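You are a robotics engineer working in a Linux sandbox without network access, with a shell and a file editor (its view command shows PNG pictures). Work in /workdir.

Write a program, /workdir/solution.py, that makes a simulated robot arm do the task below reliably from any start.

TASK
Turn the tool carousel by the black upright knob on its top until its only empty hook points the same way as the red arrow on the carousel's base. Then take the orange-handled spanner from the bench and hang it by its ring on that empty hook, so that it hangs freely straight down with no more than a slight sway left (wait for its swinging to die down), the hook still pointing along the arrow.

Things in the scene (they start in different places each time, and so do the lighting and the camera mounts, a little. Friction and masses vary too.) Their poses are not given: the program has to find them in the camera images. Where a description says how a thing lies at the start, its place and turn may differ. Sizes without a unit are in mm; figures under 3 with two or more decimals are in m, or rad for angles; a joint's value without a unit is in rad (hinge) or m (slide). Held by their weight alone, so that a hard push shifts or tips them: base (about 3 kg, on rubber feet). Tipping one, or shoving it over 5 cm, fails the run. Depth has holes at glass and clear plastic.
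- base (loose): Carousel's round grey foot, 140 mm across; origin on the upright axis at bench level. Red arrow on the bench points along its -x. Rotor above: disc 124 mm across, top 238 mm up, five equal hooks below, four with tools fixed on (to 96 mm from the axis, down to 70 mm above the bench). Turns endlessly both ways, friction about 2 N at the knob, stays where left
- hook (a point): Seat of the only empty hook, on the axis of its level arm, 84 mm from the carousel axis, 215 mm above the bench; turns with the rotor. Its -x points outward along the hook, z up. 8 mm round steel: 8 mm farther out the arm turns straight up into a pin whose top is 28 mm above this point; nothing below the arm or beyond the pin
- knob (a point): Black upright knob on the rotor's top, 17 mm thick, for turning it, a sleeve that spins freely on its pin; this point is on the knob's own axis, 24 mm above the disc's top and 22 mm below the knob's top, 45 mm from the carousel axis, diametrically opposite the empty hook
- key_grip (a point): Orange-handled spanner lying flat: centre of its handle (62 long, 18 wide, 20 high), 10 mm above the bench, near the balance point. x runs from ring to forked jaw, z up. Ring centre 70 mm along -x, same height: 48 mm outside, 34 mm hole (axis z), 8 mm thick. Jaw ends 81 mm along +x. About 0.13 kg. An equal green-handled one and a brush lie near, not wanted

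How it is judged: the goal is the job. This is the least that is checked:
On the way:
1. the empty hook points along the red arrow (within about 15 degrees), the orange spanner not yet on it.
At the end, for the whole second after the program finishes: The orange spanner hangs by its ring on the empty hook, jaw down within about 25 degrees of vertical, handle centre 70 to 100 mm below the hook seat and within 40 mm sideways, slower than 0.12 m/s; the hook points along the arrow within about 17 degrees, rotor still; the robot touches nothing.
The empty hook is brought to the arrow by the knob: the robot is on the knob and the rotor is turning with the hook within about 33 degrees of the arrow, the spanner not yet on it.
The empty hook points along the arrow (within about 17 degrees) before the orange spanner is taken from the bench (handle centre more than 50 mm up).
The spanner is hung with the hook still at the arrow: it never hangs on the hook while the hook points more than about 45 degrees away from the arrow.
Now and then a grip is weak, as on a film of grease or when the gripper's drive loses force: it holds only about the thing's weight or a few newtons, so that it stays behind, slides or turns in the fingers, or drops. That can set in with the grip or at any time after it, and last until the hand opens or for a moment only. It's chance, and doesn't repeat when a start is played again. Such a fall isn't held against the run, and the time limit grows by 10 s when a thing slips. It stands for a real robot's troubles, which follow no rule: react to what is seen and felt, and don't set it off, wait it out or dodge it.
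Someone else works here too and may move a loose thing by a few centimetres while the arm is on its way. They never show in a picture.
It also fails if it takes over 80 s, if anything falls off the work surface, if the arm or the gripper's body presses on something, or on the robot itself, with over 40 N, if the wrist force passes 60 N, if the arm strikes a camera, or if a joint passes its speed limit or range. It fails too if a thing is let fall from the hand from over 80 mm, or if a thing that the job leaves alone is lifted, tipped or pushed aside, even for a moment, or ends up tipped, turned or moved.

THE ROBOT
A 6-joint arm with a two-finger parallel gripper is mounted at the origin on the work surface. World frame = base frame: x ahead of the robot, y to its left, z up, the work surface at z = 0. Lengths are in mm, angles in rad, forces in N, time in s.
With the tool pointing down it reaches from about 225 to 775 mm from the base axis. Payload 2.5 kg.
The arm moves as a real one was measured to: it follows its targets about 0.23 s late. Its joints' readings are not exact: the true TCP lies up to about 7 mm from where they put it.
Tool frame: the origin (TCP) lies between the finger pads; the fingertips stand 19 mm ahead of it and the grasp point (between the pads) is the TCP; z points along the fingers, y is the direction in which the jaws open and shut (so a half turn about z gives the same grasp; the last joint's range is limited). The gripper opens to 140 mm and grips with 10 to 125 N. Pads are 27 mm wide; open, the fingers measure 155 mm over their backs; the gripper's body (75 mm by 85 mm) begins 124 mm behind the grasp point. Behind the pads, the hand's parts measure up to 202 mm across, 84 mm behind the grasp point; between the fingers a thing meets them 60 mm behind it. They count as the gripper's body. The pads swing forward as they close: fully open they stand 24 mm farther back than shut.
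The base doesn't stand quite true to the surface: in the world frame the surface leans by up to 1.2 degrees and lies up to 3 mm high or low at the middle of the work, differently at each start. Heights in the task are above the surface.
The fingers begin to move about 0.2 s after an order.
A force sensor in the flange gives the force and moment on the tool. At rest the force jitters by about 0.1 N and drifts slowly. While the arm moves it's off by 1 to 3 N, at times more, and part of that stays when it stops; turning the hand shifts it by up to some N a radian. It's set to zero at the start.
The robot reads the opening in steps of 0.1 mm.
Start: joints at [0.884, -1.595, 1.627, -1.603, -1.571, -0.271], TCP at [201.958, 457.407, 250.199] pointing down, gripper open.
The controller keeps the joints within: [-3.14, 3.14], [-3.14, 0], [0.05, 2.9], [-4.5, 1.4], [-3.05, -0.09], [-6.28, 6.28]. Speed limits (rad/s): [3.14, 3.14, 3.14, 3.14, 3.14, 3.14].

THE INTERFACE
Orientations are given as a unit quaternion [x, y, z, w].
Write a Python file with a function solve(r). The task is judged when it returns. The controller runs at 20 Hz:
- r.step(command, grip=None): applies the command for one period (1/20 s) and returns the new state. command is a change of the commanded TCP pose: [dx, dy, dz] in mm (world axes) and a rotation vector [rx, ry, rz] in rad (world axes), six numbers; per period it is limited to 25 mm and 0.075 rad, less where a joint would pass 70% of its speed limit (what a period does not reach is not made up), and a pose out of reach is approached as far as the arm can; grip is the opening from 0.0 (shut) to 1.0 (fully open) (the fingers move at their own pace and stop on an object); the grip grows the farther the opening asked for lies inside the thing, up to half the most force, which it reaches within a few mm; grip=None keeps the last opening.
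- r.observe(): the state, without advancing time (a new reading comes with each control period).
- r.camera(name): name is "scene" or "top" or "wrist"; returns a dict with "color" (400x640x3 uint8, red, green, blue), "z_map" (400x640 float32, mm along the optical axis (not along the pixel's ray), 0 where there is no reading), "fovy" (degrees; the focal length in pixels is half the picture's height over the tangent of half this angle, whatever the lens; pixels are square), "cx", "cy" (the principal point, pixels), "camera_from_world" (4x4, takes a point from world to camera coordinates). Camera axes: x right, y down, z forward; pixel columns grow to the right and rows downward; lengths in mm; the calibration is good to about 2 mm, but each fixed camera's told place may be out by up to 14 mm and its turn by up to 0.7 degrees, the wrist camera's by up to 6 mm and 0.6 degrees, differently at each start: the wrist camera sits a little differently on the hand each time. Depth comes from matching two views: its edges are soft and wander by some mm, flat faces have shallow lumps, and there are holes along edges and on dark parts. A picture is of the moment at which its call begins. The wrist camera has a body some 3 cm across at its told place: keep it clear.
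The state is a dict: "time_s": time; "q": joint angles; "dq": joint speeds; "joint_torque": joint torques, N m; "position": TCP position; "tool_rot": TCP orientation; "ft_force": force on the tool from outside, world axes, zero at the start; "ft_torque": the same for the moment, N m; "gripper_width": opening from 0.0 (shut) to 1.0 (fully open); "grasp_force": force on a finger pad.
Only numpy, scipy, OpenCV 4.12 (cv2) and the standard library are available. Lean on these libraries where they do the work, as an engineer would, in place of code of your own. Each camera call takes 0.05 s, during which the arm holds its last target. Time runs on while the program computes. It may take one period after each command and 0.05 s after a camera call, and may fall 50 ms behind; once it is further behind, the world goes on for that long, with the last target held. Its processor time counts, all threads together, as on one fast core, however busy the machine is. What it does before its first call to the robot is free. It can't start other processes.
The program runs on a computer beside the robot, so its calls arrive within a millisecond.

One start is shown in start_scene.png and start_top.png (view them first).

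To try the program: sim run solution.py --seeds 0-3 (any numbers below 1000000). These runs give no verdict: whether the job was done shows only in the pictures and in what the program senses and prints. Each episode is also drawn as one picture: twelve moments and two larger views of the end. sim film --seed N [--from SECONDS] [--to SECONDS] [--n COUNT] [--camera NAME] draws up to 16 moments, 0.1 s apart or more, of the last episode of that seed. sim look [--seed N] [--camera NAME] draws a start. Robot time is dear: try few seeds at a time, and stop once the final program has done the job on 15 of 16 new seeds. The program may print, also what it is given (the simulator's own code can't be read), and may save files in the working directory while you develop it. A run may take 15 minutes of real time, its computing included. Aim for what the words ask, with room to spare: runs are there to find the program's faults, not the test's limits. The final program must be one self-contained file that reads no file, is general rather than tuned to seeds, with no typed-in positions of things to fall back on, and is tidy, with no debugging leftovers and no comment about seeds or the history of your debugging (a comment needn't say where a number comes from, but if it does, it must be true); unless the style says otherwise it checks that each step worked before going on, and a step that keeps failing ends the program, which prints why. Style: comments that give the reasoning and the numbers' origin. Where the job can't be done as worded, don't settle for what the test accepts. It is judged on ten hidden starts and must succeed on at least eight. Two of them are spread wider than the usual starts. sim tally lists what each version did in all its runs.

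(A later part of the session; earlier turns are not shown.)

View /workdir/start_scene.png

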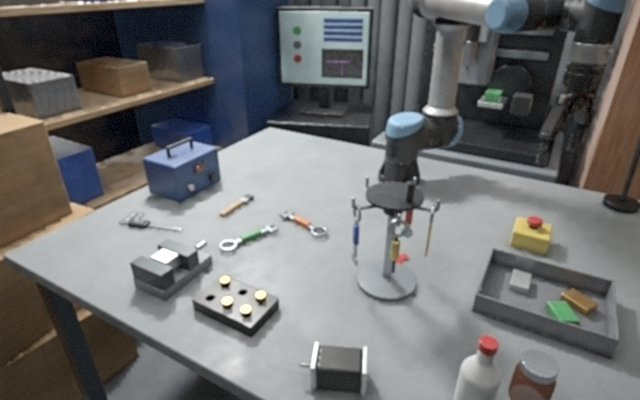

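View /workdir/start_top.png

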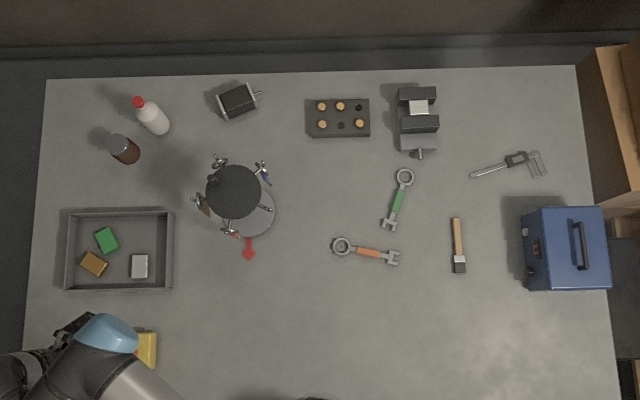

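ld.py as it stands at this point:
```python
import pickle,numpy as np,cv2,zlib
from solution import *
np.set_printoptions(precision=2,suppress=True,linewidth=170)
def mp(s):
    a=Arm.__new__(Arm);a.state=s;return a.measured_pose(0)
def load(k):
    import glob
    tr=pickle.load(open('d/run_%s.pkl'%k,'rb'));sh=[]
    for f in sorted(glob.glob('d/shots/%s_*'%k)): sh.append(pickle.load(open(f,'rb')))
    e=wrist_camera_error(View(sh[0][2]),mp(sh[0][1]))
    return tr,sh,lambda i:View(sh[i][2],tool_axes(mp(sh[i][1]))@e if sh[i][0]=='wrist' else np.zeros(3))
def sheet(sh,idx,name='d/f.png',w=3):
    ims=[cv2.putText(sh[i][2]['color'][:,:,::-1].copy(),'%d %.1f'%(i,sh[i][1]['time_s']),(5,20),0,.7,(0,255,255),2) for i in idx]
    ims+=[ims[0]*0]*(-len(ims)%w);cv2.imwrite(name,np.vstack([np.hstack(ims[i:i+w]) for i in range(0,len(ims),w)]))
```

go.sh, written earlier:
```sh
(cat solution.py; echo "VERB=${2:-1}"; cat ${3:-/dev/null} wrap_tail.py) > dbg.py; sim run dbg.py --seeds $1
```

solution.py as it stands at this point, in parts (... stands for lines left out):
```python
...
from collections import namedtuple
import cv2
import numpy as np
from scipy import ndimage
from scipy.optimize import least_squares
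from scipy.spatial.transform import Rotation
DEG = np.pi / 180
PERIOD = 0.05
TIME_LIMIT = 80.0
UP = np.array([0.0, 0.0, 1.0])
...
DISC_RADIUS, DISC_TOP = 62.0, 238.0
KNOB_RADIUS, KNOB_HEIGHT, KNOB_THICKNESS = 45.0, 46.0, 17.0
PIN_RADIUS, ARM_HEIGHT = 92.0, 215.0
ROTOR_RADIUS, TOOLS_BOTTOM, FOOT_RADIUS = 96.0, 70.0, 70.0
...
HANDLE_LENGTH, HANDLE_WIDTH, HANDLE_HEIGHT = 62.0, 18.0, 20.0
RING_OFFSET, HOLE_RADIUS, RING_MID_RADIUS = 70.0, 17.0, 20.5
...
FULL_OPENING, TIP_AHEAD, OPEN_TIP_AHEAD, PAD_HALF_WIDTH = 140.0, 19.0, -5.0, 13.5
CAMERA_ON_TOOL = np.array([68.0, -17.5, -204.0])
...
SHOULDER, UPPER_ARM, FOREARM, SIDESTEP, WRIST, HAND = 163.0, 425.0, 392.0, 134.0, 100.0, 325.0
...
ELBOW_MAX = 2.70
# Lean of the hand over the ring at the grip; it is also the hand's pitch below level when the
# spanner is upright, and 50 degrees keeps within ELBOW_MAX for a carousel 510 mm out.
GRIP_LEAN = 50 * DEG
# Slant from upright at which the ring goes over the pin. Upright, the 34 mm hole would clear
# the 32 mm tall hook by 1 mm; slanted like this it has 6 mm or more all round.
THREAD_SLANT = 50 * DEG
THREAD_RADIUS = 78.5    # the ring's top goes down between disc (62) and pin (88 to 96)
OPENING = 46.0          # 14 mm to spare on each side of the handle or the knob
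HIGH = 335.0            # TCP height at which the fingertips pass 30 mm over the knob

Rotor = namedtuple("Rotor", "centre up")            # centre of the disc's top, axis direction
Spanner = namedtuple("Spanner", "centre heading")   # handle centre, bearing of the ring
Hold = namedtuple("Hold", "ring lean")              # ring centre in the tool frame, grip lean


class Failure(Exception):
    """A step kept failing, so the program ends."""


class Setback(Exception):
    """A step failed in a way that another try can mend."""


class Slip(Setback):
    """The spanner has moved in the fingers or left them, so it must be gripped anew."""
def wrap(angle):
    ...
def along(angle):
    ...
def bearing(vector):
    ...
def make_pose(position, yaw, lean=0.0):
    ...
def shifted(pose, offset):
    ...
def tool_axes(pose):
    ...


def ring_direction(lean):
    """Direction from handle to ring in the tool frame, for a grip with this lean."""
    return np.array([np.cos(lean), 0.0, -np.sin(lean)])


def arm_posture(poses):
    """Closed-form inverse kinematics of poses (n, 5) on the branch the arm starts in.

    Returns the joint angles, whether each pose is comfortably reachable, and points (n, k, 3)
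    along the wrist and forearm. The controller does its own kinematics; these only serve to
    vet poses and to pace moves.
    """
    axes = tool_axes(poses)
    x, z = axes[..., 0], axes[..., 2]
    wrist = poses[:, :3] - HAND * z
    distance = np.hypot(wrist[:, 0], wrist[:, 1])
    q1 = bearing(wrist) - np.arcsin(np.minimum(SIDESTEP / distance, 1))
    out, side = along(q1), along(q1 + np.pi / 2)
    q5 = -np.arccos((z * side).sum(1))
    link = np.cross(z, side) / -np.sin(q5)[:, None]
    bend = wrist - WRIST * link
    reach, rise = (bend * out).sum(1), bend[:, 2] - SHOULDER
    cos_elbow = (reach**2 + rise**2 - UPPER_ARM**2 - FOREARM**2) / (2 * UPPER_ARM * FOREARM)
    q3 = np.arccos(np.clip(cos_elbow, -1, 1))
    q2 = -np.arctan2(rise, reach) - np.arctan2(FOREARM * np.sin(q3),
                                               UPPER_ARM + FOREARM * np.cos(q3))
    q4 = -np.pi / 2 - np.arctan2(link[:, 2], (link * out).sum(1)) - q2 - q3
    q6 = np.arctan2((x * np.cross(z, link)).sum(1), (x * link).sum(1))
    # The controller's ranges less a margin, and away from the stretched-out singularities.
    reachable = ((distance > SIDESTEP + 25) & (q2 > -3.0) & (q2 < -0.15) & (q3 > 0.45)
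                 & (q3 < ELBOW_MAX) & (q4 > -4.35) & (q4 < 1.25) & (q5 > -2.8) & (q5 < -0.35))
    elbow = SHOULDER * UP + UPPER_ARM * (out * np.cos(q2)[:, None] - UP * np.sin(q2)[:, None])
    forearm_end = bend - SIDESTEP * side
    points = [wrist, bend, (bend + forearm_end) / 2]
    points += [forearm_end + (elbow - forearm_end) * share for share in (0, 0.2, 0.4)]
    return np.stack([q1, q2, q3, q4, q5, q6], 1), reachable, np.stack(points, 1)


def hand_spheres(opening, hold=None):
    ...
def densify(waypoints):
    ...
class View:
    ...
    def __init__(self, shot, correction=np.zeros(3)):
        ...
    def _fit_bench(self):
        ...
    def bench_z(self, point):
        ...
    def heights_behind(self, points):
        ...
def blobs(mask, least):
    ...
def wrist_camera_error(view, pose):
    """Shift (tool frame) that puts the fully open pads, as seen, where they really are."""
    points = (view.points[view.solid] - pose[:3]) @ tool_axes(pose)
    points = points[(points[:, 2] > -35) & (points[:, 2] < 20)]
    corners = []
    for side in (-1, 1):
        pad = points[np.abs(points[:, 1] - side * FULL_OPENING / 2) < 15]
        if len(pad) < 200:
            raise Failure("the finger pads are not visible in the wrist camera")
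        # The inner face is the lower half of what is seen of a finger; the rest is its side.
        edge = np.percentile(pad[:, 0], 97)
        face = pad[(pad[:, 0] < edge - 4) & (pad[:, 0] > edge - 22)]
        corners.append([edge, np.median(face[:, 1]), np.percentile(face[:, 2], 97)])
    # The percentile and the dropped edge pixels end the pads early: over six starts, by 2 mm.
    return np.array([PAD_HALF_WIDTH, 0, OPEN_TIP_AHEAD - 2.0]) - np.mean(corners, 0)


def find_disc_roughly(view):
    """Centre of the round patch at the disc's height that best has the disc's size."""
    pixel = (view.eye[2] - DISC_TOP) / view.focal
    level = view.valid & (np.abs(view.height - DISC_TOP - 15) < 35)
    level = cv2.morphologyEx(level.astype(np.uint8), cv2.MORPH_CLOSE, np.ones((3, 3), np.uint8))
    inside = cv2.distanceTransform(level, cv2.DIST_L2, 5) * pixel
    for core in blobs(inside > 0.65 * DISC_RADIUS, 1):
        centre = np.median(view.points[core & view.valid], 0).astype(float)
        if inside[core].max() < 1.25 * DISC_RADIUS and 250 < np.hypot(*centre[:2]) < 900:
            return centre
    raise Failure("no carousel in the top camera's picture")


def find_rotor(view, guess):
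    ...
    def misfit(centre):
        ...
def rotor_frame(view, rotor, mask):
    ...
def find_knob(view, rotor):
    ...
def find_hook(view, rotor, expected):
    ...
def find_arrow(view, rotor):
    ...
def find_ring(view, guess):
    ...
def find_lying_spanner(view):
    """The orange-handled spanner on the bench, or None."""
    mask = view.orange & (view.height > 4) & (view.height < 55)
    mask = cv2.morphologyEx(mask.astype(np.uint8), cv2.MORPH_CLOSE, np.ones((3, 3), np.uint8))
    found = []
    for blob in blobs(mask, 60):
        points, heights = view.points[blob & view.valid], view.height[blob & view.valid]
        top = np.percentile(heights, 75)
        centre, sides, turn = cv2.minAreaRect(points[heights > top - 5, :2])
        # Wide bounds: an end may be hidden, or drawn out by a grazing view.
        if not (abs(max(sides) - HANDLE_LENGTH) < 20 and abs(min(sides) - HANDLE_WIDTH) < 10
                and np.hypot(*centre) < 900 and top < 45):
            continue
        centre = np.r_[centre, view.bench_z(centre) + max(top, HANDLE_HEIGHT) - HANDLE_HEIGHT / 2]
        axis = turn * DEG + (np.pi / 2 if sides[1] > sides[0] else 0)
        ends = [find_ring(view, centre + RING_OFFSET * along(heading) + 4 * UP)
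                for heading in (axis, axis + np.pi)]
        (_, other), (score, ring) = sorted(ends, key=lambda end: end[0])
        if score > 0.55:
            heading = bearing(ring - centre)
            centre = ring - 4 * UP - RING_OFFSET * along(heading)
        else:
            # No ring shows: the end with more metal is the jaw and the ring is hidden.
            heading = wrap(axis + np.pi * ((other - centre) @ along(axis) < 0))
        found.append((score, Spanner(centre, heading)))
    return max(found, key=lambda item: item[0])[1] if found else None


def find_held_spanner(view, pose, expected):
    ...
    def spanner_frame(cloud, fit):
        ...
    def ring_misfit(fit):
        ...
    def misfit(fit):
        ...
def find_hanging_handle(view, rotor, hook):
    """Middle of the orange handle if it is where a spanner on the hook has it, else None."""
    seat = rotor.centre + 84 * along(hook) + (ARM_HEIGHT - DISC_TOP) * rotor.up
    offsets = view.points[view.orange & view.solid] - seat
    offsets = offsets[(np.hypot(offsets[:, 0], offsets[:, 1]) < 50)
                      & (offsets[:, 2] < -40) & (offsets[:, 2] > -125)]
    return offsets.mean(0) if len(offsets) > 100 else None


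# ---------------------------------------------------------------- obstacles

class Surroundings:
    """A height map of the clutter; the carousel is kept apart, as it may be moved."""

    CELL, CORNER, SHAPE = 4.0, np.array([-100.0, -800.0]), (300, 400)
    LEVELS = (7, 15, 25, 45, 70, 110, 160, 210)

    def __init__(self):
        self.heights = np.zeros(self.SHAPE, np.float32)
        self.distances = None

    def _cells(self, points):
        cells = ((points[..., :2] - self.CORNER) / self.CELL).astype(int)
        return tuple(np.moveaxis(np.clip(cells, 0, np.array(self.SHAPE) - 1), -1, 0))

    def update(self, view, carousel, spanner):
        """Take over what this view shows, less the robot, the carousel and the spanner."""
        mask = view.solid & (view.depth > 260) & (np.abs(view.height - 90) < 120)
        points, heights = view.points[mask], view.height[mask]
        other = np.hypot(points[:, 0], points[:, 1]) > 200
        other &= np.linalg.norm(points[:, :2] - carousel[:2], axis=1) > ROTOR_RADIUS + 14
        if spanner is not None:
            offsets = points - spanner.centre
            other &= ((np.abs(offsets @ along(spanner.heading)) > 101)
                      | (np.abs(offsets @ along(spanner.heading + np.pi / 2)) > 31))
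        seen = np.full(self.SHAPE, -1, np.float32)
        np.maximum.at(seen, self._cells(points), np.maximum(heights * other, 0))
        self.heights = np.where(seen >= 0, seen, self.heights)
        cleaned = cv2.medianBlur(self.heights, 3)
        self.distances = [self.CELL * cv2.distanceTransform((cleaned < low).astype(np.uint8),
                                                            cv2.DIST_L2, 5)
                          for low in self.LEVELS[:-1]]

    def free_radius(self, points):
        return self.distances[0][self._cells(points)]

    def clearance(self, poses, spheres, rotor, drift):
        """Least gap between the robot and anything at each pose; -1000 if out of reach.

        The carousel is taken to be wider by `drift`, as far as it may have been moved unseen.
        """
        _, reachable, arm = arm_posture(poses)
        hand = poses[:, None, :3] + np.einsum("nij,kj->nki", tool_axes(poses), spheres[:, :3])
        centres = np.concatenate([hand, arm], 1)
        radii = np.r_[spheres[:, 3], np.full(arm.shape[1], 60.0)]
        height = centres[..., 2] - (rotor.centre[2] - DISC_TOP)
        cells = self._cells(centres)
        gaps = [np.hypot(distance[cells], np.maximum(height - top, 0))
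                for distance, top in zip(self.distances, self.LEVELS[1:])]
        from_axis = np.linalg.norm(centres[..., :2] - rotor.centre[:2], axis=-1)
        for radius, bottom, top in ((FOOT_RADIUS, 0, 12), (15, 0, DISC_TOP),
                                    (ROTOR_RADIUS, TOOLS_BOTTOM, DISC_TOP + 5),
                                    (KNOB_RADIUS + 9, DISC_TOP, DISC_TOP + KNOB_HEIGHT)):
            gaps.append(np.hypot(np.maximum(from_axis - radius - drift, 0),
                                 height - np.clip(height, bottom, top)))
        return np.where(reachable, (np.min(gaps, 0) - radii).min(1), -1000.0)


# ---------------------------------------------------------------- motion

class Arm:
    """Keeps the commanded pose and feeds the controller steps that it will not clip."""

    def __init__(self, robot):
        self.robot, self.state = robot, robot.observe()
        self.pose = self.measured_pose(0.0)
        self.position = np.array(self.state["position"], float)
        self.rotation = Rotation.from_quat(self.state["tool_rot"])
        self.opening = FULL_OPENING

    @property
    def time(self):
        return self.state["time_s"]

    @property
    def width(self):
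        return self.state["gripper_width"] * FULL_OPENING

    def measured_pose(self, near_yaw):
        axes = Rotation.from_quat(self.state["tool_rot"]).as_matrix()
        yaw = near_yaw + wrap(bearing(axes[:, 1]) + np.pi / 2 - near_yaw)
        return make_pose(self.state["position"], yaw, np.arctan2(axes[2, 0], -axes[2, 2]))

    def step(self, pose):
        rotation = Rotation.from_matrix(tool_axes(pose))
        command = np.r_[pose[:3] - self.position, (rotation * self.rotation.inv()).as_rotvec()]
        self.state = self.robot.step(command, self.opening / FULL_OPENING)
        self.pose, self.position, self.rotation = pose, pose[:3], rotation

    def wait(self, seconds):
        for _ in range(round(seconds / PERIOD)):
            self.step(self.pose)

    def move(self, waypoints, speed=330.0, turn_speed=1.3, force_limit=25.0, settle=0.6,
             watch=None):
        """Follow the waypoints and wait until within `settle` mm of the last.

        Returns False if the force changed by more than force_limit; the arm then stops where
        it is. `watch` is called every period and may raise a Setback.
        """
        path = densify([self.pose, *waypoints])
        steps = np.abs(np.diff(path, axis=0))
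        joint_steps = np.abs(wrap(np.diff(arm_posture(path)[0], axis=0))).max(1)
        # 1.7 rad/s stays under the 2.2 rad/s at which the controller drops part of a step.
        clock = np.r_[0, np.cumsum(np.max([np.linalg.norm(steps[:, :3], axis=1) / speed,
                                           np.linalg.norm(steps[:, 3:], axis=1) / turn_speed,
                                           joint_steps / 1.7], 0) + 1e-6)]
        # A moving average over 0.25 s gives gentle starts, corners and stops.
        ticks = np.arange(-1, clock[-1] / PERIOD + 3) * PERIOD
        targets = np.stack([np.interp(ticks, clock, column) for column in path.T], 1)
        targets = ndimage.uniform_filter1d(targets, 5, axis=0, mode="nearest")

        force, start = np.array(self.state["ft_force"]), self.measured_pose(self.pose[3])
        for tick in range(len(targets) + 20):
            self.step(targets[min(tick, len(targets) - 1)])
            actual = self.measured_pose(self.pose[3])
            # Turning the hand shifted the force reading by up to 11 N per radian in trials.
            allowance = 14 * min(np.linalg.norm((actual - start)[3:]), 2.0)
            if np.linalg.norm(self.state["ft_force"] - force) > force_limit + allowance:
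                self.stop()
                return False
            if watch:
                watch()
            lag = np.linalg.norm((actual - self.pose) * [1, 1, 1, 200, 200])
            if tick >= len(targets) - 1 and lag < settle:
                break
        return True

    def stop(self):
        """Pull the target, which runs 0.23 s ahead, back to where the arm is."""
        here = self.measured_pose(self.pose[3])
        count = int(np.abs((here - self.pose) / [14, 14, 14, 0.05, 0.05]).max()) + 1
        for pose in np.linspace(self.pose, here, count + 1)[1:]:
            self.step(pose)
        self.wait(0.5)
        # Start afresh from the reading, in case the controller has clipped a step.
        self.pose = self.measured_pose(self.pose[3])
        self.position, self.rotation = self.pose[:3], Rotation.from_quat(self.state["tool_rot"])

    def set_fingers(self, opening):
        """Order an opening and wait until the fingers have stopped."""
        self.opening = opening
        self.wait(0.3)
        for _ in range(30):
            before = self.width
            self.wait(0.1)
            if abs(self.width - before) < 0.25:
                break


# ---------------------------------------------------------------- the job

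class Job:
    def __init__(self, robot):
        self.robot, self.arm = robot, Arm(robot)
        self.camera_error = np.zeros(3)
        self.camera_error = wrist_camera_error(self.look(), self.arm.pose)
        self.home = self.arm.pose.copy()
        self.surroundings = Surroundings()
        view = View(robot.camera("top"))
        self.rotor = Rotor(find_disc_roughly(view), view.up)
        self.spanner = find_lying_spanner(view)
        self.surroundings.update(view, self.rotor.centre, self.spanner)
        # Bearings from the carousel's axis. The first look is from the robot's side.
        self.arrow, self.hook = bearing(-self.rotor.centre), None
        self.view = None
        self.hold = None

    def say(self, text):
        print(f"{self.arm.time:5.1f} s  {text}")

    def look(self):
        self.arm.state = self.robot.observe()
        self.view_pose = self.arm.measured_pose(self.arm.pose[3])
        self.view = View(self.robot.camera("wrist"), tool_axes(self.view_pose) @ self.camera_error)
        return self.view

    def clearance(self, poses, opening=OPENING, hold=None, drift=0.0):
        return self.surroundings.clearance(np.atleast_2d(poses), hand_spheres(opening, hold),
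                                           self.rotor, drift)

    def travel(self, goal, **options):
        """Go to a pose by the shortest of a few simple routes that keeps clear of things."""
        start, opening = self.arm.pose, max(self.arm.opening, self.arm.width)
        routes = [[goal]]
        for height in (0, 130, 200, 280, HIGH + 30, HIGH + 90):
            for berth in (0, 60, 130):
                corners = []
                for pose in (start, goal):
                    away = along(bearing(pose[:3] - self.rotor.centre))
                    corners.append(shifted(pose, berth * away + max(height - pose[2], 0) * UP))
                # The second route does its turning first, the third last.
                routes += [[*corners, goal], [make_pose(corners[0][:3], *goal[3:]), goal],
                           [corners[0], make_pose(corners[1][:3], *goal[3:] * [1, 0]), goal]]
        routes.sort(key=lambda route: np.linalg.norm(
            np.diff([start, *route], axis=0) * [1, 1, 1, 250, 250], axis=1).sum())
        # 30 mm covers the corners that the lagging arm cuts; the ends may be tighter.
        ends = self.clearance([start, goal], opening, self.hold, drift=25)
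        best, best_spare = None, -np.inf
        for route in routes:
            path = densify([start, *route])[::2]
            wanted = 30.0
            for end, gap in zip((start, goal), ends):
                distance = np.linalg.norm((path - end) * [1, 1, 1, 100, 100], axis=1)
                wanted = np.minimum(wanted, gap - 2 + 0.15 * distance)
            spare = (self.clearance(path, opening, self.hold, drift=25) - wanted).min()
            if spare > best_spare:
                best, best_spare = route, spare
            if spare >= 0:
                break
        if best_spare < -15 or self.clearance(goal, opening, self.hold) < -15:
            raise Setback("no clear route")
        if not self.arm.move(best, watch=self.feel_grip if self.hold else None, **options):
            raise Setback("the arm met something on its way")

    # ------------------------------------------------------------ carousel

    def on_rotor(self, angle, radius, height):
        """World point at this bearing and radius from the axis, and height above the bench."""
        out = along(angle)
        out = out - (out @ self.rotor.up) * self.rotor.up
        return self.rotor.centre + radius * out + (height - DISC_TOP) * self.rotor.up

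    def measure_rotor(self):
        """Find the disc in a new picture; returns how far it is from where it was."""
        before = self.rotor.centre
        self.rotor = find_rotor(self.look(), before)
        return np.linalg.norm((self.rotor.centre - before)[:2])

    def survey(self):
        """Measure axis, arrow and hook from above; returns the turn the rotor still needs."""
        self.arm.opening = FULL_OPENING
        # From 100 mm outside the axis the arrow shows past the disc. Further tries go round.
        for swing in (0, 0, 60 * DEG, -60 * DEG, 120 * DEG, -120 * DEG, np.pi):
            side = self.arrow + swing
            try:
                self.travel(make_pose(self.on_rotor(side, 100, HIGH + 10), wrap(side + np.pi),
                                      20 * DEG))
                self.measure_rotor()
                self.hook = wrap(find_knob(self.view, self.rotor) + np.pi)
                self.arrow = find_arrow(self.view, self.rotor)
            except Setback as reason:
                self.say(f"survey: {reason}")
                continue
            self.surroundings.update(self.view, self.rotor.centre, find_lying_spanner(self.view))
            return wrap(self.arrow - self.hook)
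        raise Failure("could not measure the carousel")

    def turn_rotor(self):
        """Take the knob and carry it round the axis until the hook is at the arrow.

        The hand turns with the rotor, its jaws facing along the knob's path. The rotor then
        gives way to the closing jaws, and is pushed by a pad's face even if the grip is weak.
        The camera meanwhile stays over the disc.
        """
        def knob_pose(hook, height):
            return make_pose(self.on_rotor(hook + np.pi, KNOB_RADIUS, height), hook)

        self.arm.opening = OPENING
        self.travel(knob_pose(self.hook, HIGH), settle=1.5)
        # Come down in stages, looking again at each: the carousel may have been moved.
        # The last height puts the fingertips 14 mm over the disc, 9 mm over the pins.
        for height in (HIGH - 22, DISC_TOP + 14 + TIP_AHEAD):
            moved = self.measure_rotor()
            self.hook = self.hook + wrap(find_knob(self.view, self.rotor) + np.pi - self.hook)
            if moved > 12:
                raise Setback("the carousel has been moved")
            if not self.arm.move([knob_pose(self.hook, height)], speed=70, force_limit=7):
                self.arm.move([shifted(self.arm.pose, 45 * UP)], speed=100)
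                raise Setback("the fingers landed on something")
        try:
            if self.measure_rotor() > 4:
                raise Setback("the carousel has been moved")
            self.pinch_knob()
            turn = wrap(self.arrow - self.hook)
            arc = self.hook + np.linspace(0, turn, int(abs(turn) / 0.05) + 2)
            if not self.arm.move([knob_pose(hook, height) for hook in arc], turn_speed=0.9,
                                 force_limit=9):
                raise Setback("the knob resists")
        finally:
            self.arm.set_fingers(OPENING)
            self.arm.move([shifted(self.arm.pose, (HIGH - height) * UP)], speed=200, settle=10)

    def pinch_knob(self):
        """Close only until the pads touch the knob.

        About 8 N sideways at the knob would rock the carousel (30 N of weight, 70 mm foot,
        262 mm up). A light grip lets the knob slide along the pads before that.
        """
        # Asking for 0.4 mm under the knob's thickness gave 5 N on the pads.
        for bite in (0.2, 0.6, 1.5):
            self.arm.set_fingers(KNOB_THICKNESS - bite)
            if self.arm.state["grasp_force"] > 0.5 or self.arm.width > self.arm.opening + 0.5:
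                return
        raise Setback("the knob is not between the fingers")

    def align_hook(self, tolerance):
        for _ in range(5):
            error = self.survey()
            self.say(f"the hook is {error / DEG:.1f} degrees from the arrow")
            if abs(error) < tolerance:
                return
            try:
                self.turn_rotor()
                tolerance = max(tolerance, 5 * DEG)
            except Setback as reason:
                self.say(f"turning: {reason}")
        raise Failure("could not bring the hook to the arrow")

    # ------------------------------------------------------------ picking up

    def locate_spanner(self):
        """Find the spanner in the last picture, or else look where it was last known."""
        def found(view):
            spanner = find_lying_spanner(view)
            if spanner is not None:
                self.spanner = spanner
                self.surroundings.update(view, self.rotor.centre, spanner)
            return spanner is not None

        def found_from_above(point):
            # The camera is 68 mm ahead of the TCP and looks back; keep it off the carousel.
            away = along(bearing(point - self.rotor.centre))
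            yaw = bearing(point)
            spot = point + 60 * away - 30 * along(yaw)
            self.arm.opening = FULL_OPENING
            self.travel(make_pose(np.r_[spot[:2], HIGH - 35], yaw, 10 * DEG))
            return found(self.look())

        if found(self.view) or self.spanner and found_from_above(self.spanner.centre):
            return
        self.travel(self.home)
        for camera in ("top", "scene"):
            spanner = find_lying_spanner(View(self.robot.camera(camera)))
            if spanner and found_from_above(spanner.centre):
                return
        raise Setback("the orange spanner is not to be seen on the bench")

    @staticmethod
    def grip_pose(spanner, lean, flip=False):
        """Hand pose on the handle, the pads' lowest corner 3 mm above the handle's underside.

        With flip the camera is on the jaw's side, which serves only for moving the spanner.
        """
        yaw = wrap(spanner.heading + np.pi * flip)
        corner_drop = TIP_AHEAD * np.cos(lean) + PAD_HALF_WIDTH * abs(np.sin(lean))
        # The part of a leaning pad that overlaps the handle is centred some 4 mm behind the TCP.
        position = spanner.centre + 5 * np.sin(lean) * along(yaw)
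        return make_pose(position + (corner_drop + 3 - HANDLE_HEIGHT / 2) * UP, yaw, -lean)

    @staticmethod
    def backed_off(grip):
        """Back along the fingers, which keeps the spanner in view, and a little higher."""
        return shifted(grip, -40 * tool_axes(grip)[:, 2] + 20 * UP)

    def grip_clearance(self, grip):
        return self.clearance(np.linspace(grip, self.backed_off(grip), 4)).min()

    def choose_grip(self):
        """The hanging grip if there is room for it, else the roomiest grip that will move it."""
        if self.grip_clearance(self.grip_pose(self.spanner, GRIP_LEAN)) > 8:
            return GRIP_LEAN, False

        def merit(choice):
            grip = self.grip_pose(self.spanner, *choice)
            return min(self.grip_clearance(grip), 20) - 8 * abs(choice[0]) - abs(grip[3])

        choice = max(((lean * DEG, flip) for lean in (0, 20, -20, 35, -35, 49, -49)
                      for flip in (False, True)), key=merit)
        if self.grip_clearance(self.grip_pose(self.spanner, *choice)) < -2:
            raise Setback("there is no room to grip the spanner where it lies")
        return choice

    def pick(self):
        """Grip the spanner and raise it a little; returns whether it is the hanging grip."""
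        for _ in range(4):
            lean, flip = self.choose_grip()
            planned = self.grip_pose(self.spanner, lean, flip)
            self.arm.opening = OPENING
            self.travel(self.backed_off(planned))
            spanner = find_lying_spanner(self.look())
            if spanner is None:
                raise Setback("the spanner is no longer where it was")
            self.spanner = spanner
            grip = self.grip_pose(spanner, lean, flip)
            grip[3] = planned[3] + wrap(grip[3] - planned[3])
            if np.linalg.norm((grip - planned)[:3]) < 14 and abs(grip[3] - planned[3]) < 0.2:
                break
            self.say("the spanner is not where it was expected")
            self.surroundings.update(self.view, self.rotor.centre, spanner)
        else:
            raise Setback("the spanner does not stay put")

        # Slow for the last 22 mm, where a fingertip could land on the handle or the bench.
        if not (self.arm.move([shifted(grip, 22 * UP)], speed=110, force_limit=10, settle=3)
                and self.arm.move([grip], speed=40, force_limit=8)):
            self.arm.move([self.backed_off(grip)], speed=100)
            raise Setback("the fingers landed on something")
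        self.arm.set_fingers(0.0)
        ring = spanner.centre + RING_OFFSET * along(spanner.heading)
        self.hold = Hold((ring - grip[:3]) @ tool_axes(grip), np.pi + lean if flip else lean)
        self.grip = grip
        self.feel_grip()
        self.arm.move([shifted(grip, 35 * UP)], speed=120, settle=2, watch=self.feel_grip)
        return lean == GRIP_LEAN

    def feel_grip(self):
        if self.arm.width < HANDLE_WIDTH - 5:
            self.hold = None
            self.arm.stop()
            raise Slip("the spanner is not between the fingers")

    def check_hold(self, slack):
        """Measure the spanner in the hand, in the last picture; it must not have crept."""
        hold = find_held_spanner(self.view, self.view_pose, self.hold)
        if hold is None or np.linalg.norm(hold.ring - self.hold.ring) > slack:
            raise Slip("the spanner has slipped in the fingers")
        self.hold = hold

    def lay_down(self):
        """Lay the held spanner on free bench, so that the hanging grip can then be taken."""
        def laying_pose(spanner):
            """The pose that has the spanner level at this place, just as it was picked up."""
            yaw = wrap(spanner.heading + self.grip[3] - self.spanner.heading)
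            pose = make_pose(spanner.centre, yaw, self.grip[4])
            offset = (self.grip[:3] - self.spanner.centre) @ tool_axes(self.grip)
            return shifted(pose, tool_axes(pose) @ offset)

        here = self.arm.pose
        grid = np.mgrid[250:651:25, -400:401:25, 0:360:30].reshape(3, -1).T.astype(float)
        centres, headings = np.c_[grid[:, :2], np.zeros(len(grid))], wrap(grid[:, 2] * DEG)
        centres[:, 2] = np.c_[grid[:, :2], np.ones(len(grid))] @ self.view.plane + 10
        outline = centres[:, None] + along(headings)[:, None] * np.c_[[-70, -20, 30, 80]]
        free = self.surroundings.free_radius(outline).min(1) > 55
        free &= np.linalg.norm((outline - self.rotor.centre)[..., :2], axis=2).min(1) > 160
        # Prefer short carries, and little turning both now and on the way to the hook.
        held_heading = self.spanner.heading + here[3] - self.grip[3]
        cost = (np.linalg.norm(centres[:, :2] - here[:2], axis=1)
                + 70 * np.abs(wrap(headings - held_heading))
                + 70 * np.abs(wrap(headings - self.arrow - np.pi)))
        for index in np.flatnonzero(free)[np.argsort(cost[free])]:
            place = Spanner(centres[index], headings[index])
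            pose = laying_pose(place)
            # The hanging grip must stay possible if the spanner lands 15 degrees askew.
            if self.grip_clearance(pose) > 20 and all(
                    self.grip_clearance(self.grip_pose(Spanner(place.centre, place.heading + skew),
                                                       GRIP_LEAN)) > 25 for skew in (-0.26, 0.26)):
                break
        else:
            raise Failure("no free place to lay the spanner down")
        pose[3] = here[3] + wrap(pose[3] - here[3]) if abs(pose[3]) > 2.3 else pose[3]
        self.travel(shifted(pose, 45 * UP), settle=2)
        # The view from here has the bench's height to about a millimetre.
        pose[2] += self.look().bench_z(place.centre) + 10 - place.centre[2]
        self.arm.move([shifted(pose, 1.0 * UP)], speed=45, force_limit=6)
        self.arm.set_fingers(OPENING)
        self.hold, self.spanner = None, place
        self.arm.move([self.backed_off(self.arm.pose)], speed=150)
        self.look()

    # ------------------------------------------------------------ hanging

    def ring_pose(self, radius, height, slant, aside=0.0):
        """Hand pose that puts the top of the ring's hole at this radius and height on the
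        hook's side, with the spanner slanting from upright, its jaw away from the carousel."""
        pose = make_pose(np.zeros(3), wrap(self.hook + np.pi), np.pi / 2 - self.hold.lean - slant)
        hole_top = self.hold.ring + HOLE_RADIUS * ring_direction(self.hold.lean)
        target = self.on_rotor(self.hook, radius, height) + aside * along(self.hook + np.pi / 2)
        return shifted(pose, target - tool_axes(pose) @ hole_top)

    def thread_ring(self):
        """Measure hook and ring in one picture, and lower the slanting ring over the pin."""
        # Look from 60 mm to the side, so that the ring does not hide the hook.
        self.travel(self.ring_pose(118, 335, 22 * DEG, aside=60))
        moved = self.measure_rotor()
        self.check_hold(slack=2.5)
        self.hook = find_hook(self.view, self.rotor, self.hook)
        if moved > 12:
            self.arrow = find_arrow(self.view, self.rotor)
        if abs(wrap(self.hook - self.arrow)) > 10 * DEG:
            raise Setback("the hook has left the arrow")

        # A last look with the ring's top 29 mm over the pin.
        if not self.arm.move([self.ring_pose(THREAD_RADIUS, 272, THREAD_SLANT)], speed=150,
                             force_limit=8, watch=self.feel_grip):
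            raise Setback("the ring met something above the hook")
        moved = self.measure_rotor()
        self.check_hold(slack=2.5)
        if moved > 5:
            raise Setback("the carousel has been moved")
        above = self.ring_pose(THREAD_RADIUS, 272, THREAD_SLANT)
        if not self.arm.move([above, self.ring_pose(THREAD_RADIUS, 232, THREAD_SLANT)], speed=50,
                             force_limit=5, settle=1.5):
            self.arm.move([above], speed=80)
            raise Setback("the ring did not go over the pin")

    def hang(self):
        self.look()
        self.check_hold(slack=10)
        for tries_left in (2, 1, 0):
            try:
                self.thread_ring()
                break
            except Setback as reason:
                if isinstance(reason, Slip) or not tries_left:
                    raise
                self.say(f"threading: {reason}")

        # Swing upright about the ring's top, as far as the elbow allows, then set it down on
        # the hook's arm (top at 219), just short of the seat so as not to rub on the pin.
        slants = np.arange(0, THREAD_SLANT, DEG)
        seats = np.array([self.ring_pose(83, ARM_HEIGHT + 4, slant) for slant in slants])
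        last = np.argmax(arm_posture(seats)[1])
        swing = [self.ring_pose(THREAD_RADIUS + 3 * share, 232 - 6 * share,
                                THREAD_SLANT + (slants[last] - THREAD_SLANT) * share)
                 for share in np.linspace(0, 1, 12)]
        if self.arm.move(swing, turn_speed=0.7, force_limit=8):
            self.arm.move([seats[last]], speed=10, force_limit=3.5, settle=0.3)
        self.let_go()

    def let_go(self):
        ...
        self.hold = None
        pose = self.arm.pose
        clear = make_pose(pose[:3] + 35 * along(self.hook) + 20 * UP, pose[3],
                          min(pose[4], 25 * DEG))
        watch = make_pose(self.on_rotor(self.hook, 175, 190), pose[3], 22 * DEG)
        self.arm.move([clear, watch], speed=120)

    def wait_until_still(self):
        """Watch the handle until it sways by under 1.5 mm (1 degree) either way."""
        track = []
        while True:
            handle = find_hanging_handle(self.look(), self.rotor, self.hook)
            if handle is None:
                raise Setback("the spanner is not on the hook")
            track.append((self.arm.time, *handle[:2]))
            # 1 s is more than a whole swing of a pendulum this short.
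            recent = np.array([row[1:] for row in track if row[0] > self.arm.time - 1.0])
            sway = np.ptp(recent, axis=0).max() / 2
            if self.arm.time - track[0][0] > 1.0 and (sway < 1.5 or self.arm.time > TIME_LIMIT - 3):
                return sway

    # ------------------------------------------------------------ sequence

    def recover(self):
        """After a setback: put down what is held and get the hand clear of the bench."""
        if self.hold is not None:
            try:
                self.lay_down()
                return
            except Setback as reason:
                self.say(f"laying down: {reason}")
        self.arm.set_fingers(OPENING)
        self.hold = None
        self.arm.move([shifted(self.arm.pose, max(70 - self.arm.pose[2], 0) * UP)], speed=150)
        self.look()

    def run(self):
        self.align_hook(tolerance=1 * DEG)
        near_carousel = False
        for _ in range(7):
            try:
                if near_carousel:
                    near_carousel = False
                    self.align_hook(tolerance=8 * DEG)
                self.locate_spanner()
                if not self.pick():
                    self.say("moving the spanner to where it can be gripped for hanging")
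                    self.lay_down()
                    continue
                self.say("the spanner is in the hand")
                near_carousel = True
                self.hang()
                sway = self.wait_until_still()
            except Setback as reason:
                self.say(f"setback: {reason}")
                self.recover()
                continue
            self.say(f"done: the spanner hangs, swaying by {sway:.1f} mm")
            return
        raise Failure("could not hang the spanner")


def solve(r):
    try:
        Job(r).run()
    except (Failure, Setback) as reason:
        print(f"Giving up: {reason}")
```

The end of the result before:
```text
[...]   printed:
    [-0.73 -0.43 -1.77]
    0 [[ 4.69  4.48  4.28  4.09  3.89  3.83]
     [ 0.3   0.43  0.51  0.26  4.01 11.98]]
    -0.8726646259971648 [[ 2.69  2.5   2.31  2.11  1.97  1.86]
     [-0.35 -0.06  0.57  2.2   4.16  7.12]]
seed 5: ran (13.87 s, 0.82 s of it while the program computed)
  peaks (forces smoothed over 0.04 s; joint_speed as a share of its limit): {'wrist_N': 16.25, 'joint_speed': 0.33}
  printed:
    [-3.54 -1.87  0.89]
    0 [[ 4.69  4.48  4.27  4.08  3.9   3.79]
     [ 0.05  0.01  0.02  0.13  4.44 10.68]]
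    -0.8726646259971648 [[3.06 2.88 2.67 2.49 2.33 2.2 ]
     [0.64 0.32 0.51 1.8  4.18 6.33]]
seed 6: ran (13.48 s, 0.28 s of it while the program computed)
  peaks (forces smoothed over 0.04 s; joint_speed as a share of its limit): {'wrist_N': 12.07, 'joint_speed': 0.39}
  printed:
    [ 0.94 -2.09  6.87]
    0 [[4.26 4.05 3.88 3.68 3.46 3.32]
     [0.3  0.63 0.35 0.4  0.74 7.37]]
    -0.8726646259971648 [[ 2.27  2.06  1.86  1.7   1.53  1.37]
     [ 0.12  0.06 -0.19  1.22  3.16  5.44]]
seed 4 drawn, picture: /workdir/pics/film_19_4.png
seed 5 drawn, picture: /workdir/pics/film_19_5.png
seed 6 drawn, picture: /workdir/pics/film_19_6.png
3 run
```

```bash
cd /workdir; python3 - <<'E'
s=open('solution.py').read()
def rep(a,b):
    global s
    assert s.count(a)==1,(s.count(a),a); s=s.replace(a,b)
def between(a,b,new):
    global s
    i=s.index(a);j=s.index(b,i);s=s[:i]+new+s[j:]
between("    # The percentile and the dropped edge","\n\n\ndef find_disc_roughly",'''    # The percentile and the dropped edge pixels end the pads early: by 5.8 mm, as found by
    # touching the bench with the fingertips.
    return np.array([PAD_HALF_WIDTH, 0, OPEN_TIP_AHEAD - 5.8]) - np.mean(corners, 0)''')
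between("OPENING = 46.0 ","\n\n\nclass Failure",'''OPENING = 44.0          # 13 mm to spare on each side of the handle or the knob
HIGH = 335.0            # TCP height at which the fingertips pass 30 mm over the knob
# A fingertip on the bench met about 40 N/mm, and the arm stops late. Wherever the hand could
# land on something rigid it goes no faster than this, to stay well under 60 N.
CREEP = 9.0

# Centre of the disc's top and the direction of the axis.
Rotor = namedtuple("Rotor", "centre up")
# Centre of the handle, bearing of the ring from there, and whether the ring was really seen.
Spanner = namedtuple("Spanner", "centre heading ring_seen", defaults=[True])
# Hand's lean over its camera side; camera on the jaw's side if flip; yaw off the handle's line.
Grip = namedtuple("Grip", "lean flip skew")
HANGING_GRIP = Grip(GRIP_LEAN, False, 0.0)
# The held spanner: its ring's centre in the tool frame, and the hand's lean over the ring.
Hold = namedtuple("Hold", "ring lean")''')
rep("found.append((score, Spanner(centre, heading)))","found.append((score, Spanner(centre, heading, score > 0.55)))")
rep("(q3 > 0.45)","(q3 > 0.3)")
rep("offsets[:, 1]) < 50)","offsets[:, 1]) < 60)")
rep('''    def stop(self):
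        """Pull the target, which runs 0.23 s ahead, back to where the arm is."""
        here = self.measured_pose(self.pose[3])
''','''    def lower(self, goal, creep_from, creep_to, force_limit=6.0):
        """Go down to the goal, creeping between these two heights above it; False on contact."""
        stages = ((creep_from, 100, 1.0), (creep_to, CREEP, 2.0), (0, 60, 0.5))
        return all(self.move([shifted(goal, height * UP)], speed=speed, force_limit=force_limit,
                             settle=settle) for height, speed, settle in stages)

    def stop(self):
        """Pull the target, which runs 0.23 s ahead, back to where the arm is."""
        here = self.measured_pose(self.pose[3])
''')
rep('''        self.view = None
        self.hold = None
''','''        self.hold, self.picked_at, self.slipped = None, None, False
''')
between("    def turn_rotor","    def pinch_knob",'''    def turn_rotor(self):
        """Take the knob and carry it round the axis until the hook is at the arrow.

        The hand turns with the rotor, its jaws facing along the knob's path. The rotor then
        gives way to the closing jaws, and is pushed by a pad's face even if the grip is weak.
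        An 8 degree lean puts the wrist over the axis (45 mm in 325), which saves reach.
        """
        def knob_pose(hook, height):
            return make_pose(self.on_rotor(hook + np.pi, KNOB_RADIUS, height), hook, -8 * DEG)

        def look_again(slack):
            if self.measure_rotor() > slack:
                raise Setback("the carousel has been moved")

        # TCP heights: fingertips level with the knob's top, and 14 mm over the disc.
        level, gripping = DISC_TOP + KNOB_HEIGHT + TIP_AHEAD + 1, DISC_TOP + 14 + TIP_AHEAD + 1
        self.arm.opening = OPENING
        self.travel(knob_pose(self.hook, level + 14))
        look_again(slack=12)
        self.hook += wrap(find_knob(self.view, self.rotor) + np.pi - self.hook)
        try:
            if not self.arm.lower(knob_pose(self.hook, gripping), level - gripping + 4,
                                  level - gripping - 5):
                raise Setback("the fingers landed on something")
            look_again(slack=4)
            self.pinch_knob()
            turn = wrap(self.arrow - self.hook)
            arc = self.hook + np.linspace(0, turn, int(abs(turn) / 0.05) + 2)
            if not self.arm.move([knob_pose(hook, gripping) for hook in arc], turn_speed=0.9,
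                                 force_limit=9):
                raise Setback("the knob resists")
        finally:
            self.arm.set_fingers(OPENING)
            self.arm.move([shifted(self.arm.pose, (HIGH - gripping) * UP)], speed=200, settle=10)

''')
between("    @staticmethod\n    def grip_pose","    # ------------------------------------------------------------ hanging",'''    @staticmethod
    def grip_pose(spanner, grip):
        """Hand pose on the handle, the pads' lowest corner 3 mm above the handle's underside."""
        yaw = wrap(spanner.heading + np.pi * grip.flip + grip.skew)
        corner_drop = TIP_AHEAD * np.cos(grip.lean) + PAD_HALF_WIDTH * abs(np.sin(grip.lean))
        # The part of a leaning pad that overlaps the handle is centred some 4 mm behind the TCP.
        position = spanner.centre + 5 * np.sin(grip.lean) * along(yaw)
        return make_pose(position + (corner_drop + 3 - HANDLE_HEIGHT / 2) * UP, yaw, -grip.lean)

    @staticmethod
    def backed_off(pose):
        """Back along the fingers, which keeps the spanner in view, and a little higher."""
        return shifted(pose, -40 * tool_axes(pose)[:, 2] + 20 * UP)

    def grip_clearance(self, pose, opening=OPENING):
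        return self.clearance([pose, shifted(pose, 22 * UP), self.backed_off(pose)], opening).min()

    def choose_grip(self):
        """The hanging grip if there is room for it, else a roomy grip that will move it.

        A skew grip, whose jaws turn the spanner as they close, is the last resort: it reaches
        a spanner that has fallen crosswise beside the carousel's foot.
        """
        def room(grip):
            return self.grip_clearance(self.grip_pose(self.spanner, grip), opening_for(grip))

        def merit(grip):
            yaw = self.grip_pose(self.spanner, grip)[3]
            return min(room(grip), 20) - 8 * abs(grip.lean) - abs(yaw)

        if self.spanner.ring_seen and room(HANGING_GRIP) > 8:
            return HANGING_GRIP
        for skews, needed in (((0,), 3), ((0, -20, 20), 0), ((0, -20, 20, -38, 38), -6)):
            grip = max((Grip(lean * DEG, flip, skew * DEG) for skew in skews
                        for lean in (0, 20, -20, 35, -35, 48, -48) for flip in (False, True)),
                       key=merit)
            if room(grip) > needed:
                return grip
        raise Setback("there is no room to grip the spanner where it lies")

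    def approach_spanner(self):
        """Bring the hand just short of the handle and measure it from there."""
        for _ in range(4):
            grip = self.choose_grip()
            planned = self.grip_pose(self.spanner, grip)
            self.arm.opening = opening_for(grip)
            self.travel(self.backed_off(planned))
            spanner = find_lying_spanner(self.look())
            if spanner is None:
                raise Setback("the spanner is no longer where it was")
            if not spanner.ring_seen and np.cos(spanner.heading - self.spanner.heading) < 0:
                spanner = spanner._replace(heading=wrap(spanner.heading + np.pi))
            self.spanner = spanner
            pose = self.grip_pose(spanner, grip)
            pose[3] = planned[3] + wrap(pose[3] - planned[3])
            if np.linalg.norm((pose - planned)[:3]) < 14 and abs(pose[3] - planned[3]) < 0.2:
                return grip, pose
            self.say("the spanner is not where it was expected")
            self.surroundings.update(self.view, self.rotor.centre, spanner)
        raise Setback("the spanner does not stay put")

    def pick(self):
        """Grip the spanner and raise it a little; returns whether it is the hanging grip."""
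        grip, pose = self.approach_spanner()
        # Had the spanner just been moved, a fingertip would land on the handle 17 mm above
        # the goal, or on the ring or the jaw 11 mm above it.
        if not self.arm.lower(pose, 21, 6):
            raise Setback("the fingers landed on something")
        self.arm.set_fingers(0.0)
        if self.arm.width < HANDLE_WIDTH - 5 or self.arm.state["grasp_force"] < FIRM_GRIP:
            raise Setback("the fingers have no firm hold of the handle")
        self.spanner = self.spanner._replace(heading=pose[3] + np.pi * grip.flip)
        ring = self.spanner.centre + RING_OFFSET * along(self.spanner.heading)
        self.hold = Hold((ring - pose[:3]) @ tool_axes(pose), grip.lean + np.pi * grip.flip)
        self.picked_at, self.slipped = pose, False
        self.arm.move([shifted(pose, 35 * UP)], speed=120, settle=2, watch=self.feel_grip)
        return grip == HANGING_GRIP

    def feel_presence(self):
        # On the 18 mm handle the opening reads about 14.7 mm, as the pads give.
        if self.arm.width < 8:
            self.hold = None
            self.arm.stop()
            raise Slip("the spanner has left the fingers")

    def feel_grip(self):
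        self.feel_presence()
        if self.arm.state["grasp_force"] < FIRM_GRIP and not self.slipped:
            self.arm.stop()
            raise Slip("the grip has gone weak")

    def check_hold(self, slack):
        """Measure the spanner in the hand, in the last picture; it must not have crept."""
        self.feel_presence()
        hold = find_held_spanner(self.view, self.view_pose, self.hold)
        if hold is None or np.linalg.norm(hold.ring - self.hold.ring) > slack:
            raise Slip("the spanner has slipped in the fingers")
        self.hold = hold

    def choose_place(self):
        """A free place nearby where the hanging grip is easy, and the pose that lays it there."""
        here, picked = self.arm.pose, self.picked_at
        grid = np.mgrid[250:651:25, -400:401:25, 0:360:30].reshape(3, -1).T.astype(float)
        bench = np.c_[grid[:, :2], np.ones(len(grid))] @ self.view.plane
        centres, headings = np.c_[grid[:, :2], bench + HANDLE_HEIGHT / 2], wrap(grid[:, 2] * DEG)
        outline = centres[:, None] + along(headings)[:, None] * np.c_[[-70, -20, 30, 80]]
        free = self.surroundings.free_radius(outline).min(1) > 55
        free &= np.linalg.norm((outline - self.rotor.centre)[..., :2], axis=2).min(1) > 170
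        # Prefer a short carry, and little turning both now and on the way to the hook.
        yaws = wrap(headings + picked[3] - self.spanner.heading)
        cost = (np.linalg.norm(centres[:, :2] - here[:2], axis=1) + 70 * np.abs(yaws - here[3])
                + 50 * np.abs(wrap(headings - self.arrow - np.pi)))
        offset = (picked[:3] - self.spanner.centre) @ tool_axes(picked)
        for index in np.flatnonzero(free)[np.argsort(cost[free])]:
            place = Spanner(centres[index], headings[index])
            pose = make_pose(place.centre, yaws[index], picked[4])
            pose = shifted(pose, tool_axes(pose) @ offset)
            # The hanging grip must stay possible if the spanner lands 15 degrees askew.
            regrips = (self.grip_pose(place, HANGING_GRIP._replace(skew=skew * DEG))
                       for skew in (-15, 15))
            if all(self.grip_clearance(needed) > 22 for needed in (pose, *regrips)):
                return place, pose
        raise Failure("no free place to lay the spanner down")

    def lay_down(self):
        """Lay the held spanner on free bench, so that the hanging grip can then be taken."""
        place, pose = self.choose_place()
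        # After a slip it may dangle, or stick out of the pads by as much as they overlap it.
        hover, creep_from = (95, 20) if self.slipped else (45, 5)
        self.travel(shifted(pose, hover * UP), settle=2)
        pose[2] += self.look().bench_z(place.centre) + HANDLE_HEIGHT / 2 + 1 - place.centre[2]
        # Stopping early on contact is just as good: the spanner is then on the bench.
        self.arm.lower(pose, creep_from, 0, force_limit=8)
        self.arm.set_fingers(OPENING)
        self.hold, self.spanner = None, place
        self.arm.move([self.backed_off(self.arm.pose)], speed=150)
        self.look()

''')
rep('''def arm_posture(poses):''','''def opening_for(grip):
    """A skew handle takes up more of the opening between the 27 mm wide pads."""
    return OPENING + 2 * PAD_HALF_WIDTH * np.tan(abs(grip.skew))


def arm_posture(poses):''')
rep("HIGH = 335.0 ","FIRM_GRIP = 25.0        # a sound grip on the handle reads 62 N\nHIGH = 335.0 ")
rep("force_limit=5, settle=1.5):","force_limit=5, settle=1.5, watch=self.feel_presence):")
between("        # Swing upright","    def wait_until_still",'''        # Swing upright about the ring's top, as far as the elbow allows. Then feel the way down
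        # to the hook's arm (top at 219), a little inside the seat so as not to rub on the pin.
        slants = np.arange(0, THREAD_SLANT, DEG)
        seats = np.array([self.ring_pose(81.5, ARM_HEIGHT + 2, slant) for slant in slants])
        last = np.argmax(arm_posture(seats)[1])
        swing = [self.ring_pose(THREAD_RADIUS + 2 * share, 232 - 5 * share,
                                THREAD_SLANT + (slants[last] - THREAD_SLANT) * share)
                 for share in np.linspace(0, 1, 12)]
        if self.arm.move(swing, turn_speed=0.7, force_limit=8, watch=self.feel_presence):
            self.arm.move([seats[last]], speed=CREEP, force_limit=3, settle=0.3,
                          watch=self.feel_presence)
        self.arm.set_fingers(OPENING)
        self.hold = None
        self.back_out()

    def watching_pose(self):
        """In front of the hook, leaning towards it as far as there is room for the arm."""
        poses = np.array([make_pose(self.on_rotor(self.hook, 175, 190), wrap(self.hook + np.pi),
                                    lean * DEG) for lean in (22, 15, 8, 0)])
        return poses[np.argmax(arm_posture(poses)[1])]

    def back_out(self):
        """Draw the open fingers straight out from the carousel, raising the wrist as it nears
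        the robot's base."""
        pose, watching = self.arm.pose, self.watching_pose()
        clear = make_pose(pose[:3] + 35 * along(self.hook) + 20 * UP, pose[3],
                          min(pose[4], watching[4]))
        self.arm.move([clear, shifted(watching, max(clear[2] - watching[2], 0) * UP)], speed=120)

''')
between("    def wait_until_still","def solve(r)",'''    def wait_until_still(self):
        """Watch the handle until it sways by under 1.5 mm (1 degree) either way.

        Returns the sway, or None if no spanner hangs there.
        """
        track, misses = [], 0
        while misses < 4:
            handle = find_hanging_handle(self.look(), self.rotor, self.hook)
            if handle is None:
                misses += 1
                continue
            misses = 0
            track.append((self.arm.time, *handle[:2]))
            # 1 s is more than a whole swing of a pendulum this short.
            recent = np.array([row[1:] for row in track if row[0] > self.arm.time - 1.0])
            sway = np.ptp(recent, axis=0).max() / 2
            if self.arm.time - track[0][0] > 1.0 and (sway < 1.5 or self.arm.time > TIME_LIMIT - 2):
                # Under a hook turned 10 degrees off, the handle would be 15 mm to the side.
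                aside = recent.mean(0) @ along(self.hook + np.pi / 2)[:2]
                if abs(aside) > 15 and self.arm.time < TIME_LIMIT - 8:
                    raise Setback("the spanner does not hang where the hook should be")
                return sway
        return None

    # ------------------------------------------------------------ sequence

    def recover(self):
        """After a setback: put down what is held, and get the open hand clear."""
        if self.hold is not None:
            try:
                self.slipped = True
                self.lay_down()
                return
            except Setback as reason:
                self.say(f"laying down: {reason}")
                if self.hold is not None:
                    raise Failure("could not lay the spanner down")
        self.arm.set_fingers(OPENING)
        pose = self.arm.pose
        if pose[2] < 80:
            self.arm.move([self.backed_off(pose)], speed=150)
        elif np.linalg.norm((pose[:3] - self.on_rotor(self.hook, 100, 0))[:2]) < 70:
            self.back_out()
        self.look()

    def run(self):
        self.align_hook(tolerance=1 * DEG)
        # Once the spanner has been taken towards the carousel and lost, it may have knocked
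        # the rotor round, or have caught on the hook: both are checked before anything else.
        been_at_hook = False
        for _ in range(8):
            try:
                sway = None
                if been_at_hook:
                    self.align_hook(tolerance=7 * DEG)
                    if find_lying_spanner(self.view) is None:
                        self.arm.opening = OPENING
                        self.travel(self.watching_pose())
                        sway = self.wait_until_still()
                    been_at_hook = False
                if sway is None:
                    self.locate_spanner()
                    if not self.pick():
                        self.say("moving the spanner to where it can be gripped for hanging")
                        self.lay_down()
                        continue
                    self.look()
                    self.check_hold(slack=10)
                    self.say("the spanner is in the hand")
                    been_at_hook = True
                    self.hang()
                    sway = self.wait_until_still()
                if sway is None:
                    raise Setback("the spanner is not on the hook")
                self.say(f"done: the spanner hangs, swaying by {sway:.1f} mm")
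                return
            except Setback as reason:
                self.say(f"setback: {reason}")
                self.recover()
        raise Failure("could not hang the spanner")


''')
rep('''        self.look()
        self.check_hold(slack=10)
        for tries_left''','''        for tries_left''')
open('solution.py','w').write(s)
E
cat > sweep.py <<'E'
from ld import *
import itertools
j=Job.__new__(Job);j.hold=Hold(np.array([55,0,-41.]),.865)
for rad in(440,470,500,600,700,740,760):
  out=[]
  for b,a in itertools.product((0,20),(-50,-25,0,20,40,65)):
    j.rotor=Rotor(np.r_[rad*along(np.float64(b*DEG))[:2],238],UP);j.hook=wrap(np.pi+a*DEG);ok=lambda P:arm_posture(np.array(P))[1].all();bad=''
    if not ok([make_pose(j.on_rotor(j.hook,100,345),wrap(j.hook+np.pi),20*DEG)]):bad+='S'
    if not ok([make_pose(j.on_rotor(h+np.pi,45,335),h,-8*DEG) for h in np.arange(-3,3.2,.3)]):bad+='K'
    if not ok([j.ring_pose(118,335,22*DEG,60)]):bad+='L'
    if not ok([j.ring_pose(78,272,THREAD_SLANT)]):bad+='H'
    sl=np.argmax(arm_posture(np.array([j.ring_pose(81.5,217,s*DEG) for s in range(50)]))[1]);p=j.ring_pose(81.5,217,sl*DEG);w=j.watching_pose()
    c=make_pose(p[:3]+35*along(j.hook)+20*UP,p[3],min(p[4],w[4]))
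    if not ok(densify([p,c,w])):bad+='W'
    out.append('%d/%d%s'%(sl,w[4]/DEG+.1,bad))
  print(rad,*out)
E
python3 sweep.py; rm d/shots/*; bash go.sh 7-10 0
```

```text
440 0/22 2/22 9/15 0/22 0/22 0/22 0/22 0/22 4/22 9/15 0/22 0/22
470 0/22 0/22 2/22 0/22 0/22 0/22 0/22 0/22 2/22 2/22 0/22 0/22
500 0/22 0/22 2/22 0/22 0/22 0/22 0/22 0/22 0/22 2/22 0/22 0/22
600 0/22 0/22 0/22 0/22 0/22 0/22 0/22 0/22 0/22 0/22 0/22 0/22
700 0/22 0/22 0/22 0/22 0/22 0/22 0/22 0/22 0/22 0/22 0/22 0/22
740 0/22K 0/22K 0/22K 0/22K 0/22K 0/22K 0/22K 0/22K 0/22K 0/22K 0/22K 0/22K
760 0/22K 0/22K 0/22K 0/22K 0/22K 0/22K 0/22K 0/22K 0/22K 0/22K 0/22K 0/22K
seed 7: ran (35.89 s, 0.39 s of it while the program computed)
  peaks (forces smoothed over 0.04 s; joint_speed as a share of its limit): {'wrist_N': 5.02, 'joint_speed': 0.49}
  printed:
      2.6 s  the hook is -129.6 degrees from the arrow
     15.2 s  the hook is -2.4 degrees from the arrow
     22.6 s  the spanner is in the hand
     34.4 s  done: the spanner hangs, swaying by 1.1 mm
    log 53482
seed 8: ran (46.98 s, 0.38 s of it while the program computed)
  peaks (forces smoothed over 0.04 s; joint_speed as a share of its limit): {'wrist_N': 6.26, 'joint_speed': 0.44}
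  printed:
      2.7 s  the hook is 86.0 degrees from the arrow
     15.1 s  the hook is 0.5 degrees from the arrow
     23.7 s  setback: the grip has gone weak
     24.7 s  laying down: the spanner has left the fingers
     32.3 s  the spanner is in the hand
     45.6 s  done: the spanner hangs, swaying by 0.4 mm
    log 53668
seed 9: ran (39.05 s, 0.35 s of it while the program computed)
  peaks (forces smoothed over 0.04 s; joint_speed as a share of its limit): {'wrist_N': 3.35, 'joint_speed': 0.54}
  printed:
      2.6 s  the hook is 124.9 degrees from the arrow
     15.2 s  the hook is 0.3 degrees from the arrow
     25.1 s  the spanner is in the hand
     37.7 s  done: the spanner hangs, swaying by 0.2 mm
    log 55660
seed 10: ran (47.68 s, 0.33 s of it while the program computed)
  peaks (forces smoothed over 0.04 s; joint_speed as a share of its limit): {'wrist_N': 7.47, 'joint_speed': 0.47}
  printed:
      2.8 s  the hook is 177.3 degrees from the arrow
     16.0 s  the hook is -1.9 degrees from the arrow
     18.5 s  the spanner is not where it was expected
     24.5 s  setback: the grip has gone weak
     25.6 s  laying down: the spanner has left the fingers
     33.2 s  the spanner is in the hand
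     46.3 s  done: the spanner hangs, swaying by 0.2 mm
    log 51309
seed 7 drawn, picture: /workdir/pics/film_23_7.png
seed 8 drawn, picture: /workdir/pics/film_23_8.png
seed 9 drawn, picture: /workdir/pics/film_23_9.png
seed 10 drawn, picture: /workdir/pics/film_23_10.png
4 run
```

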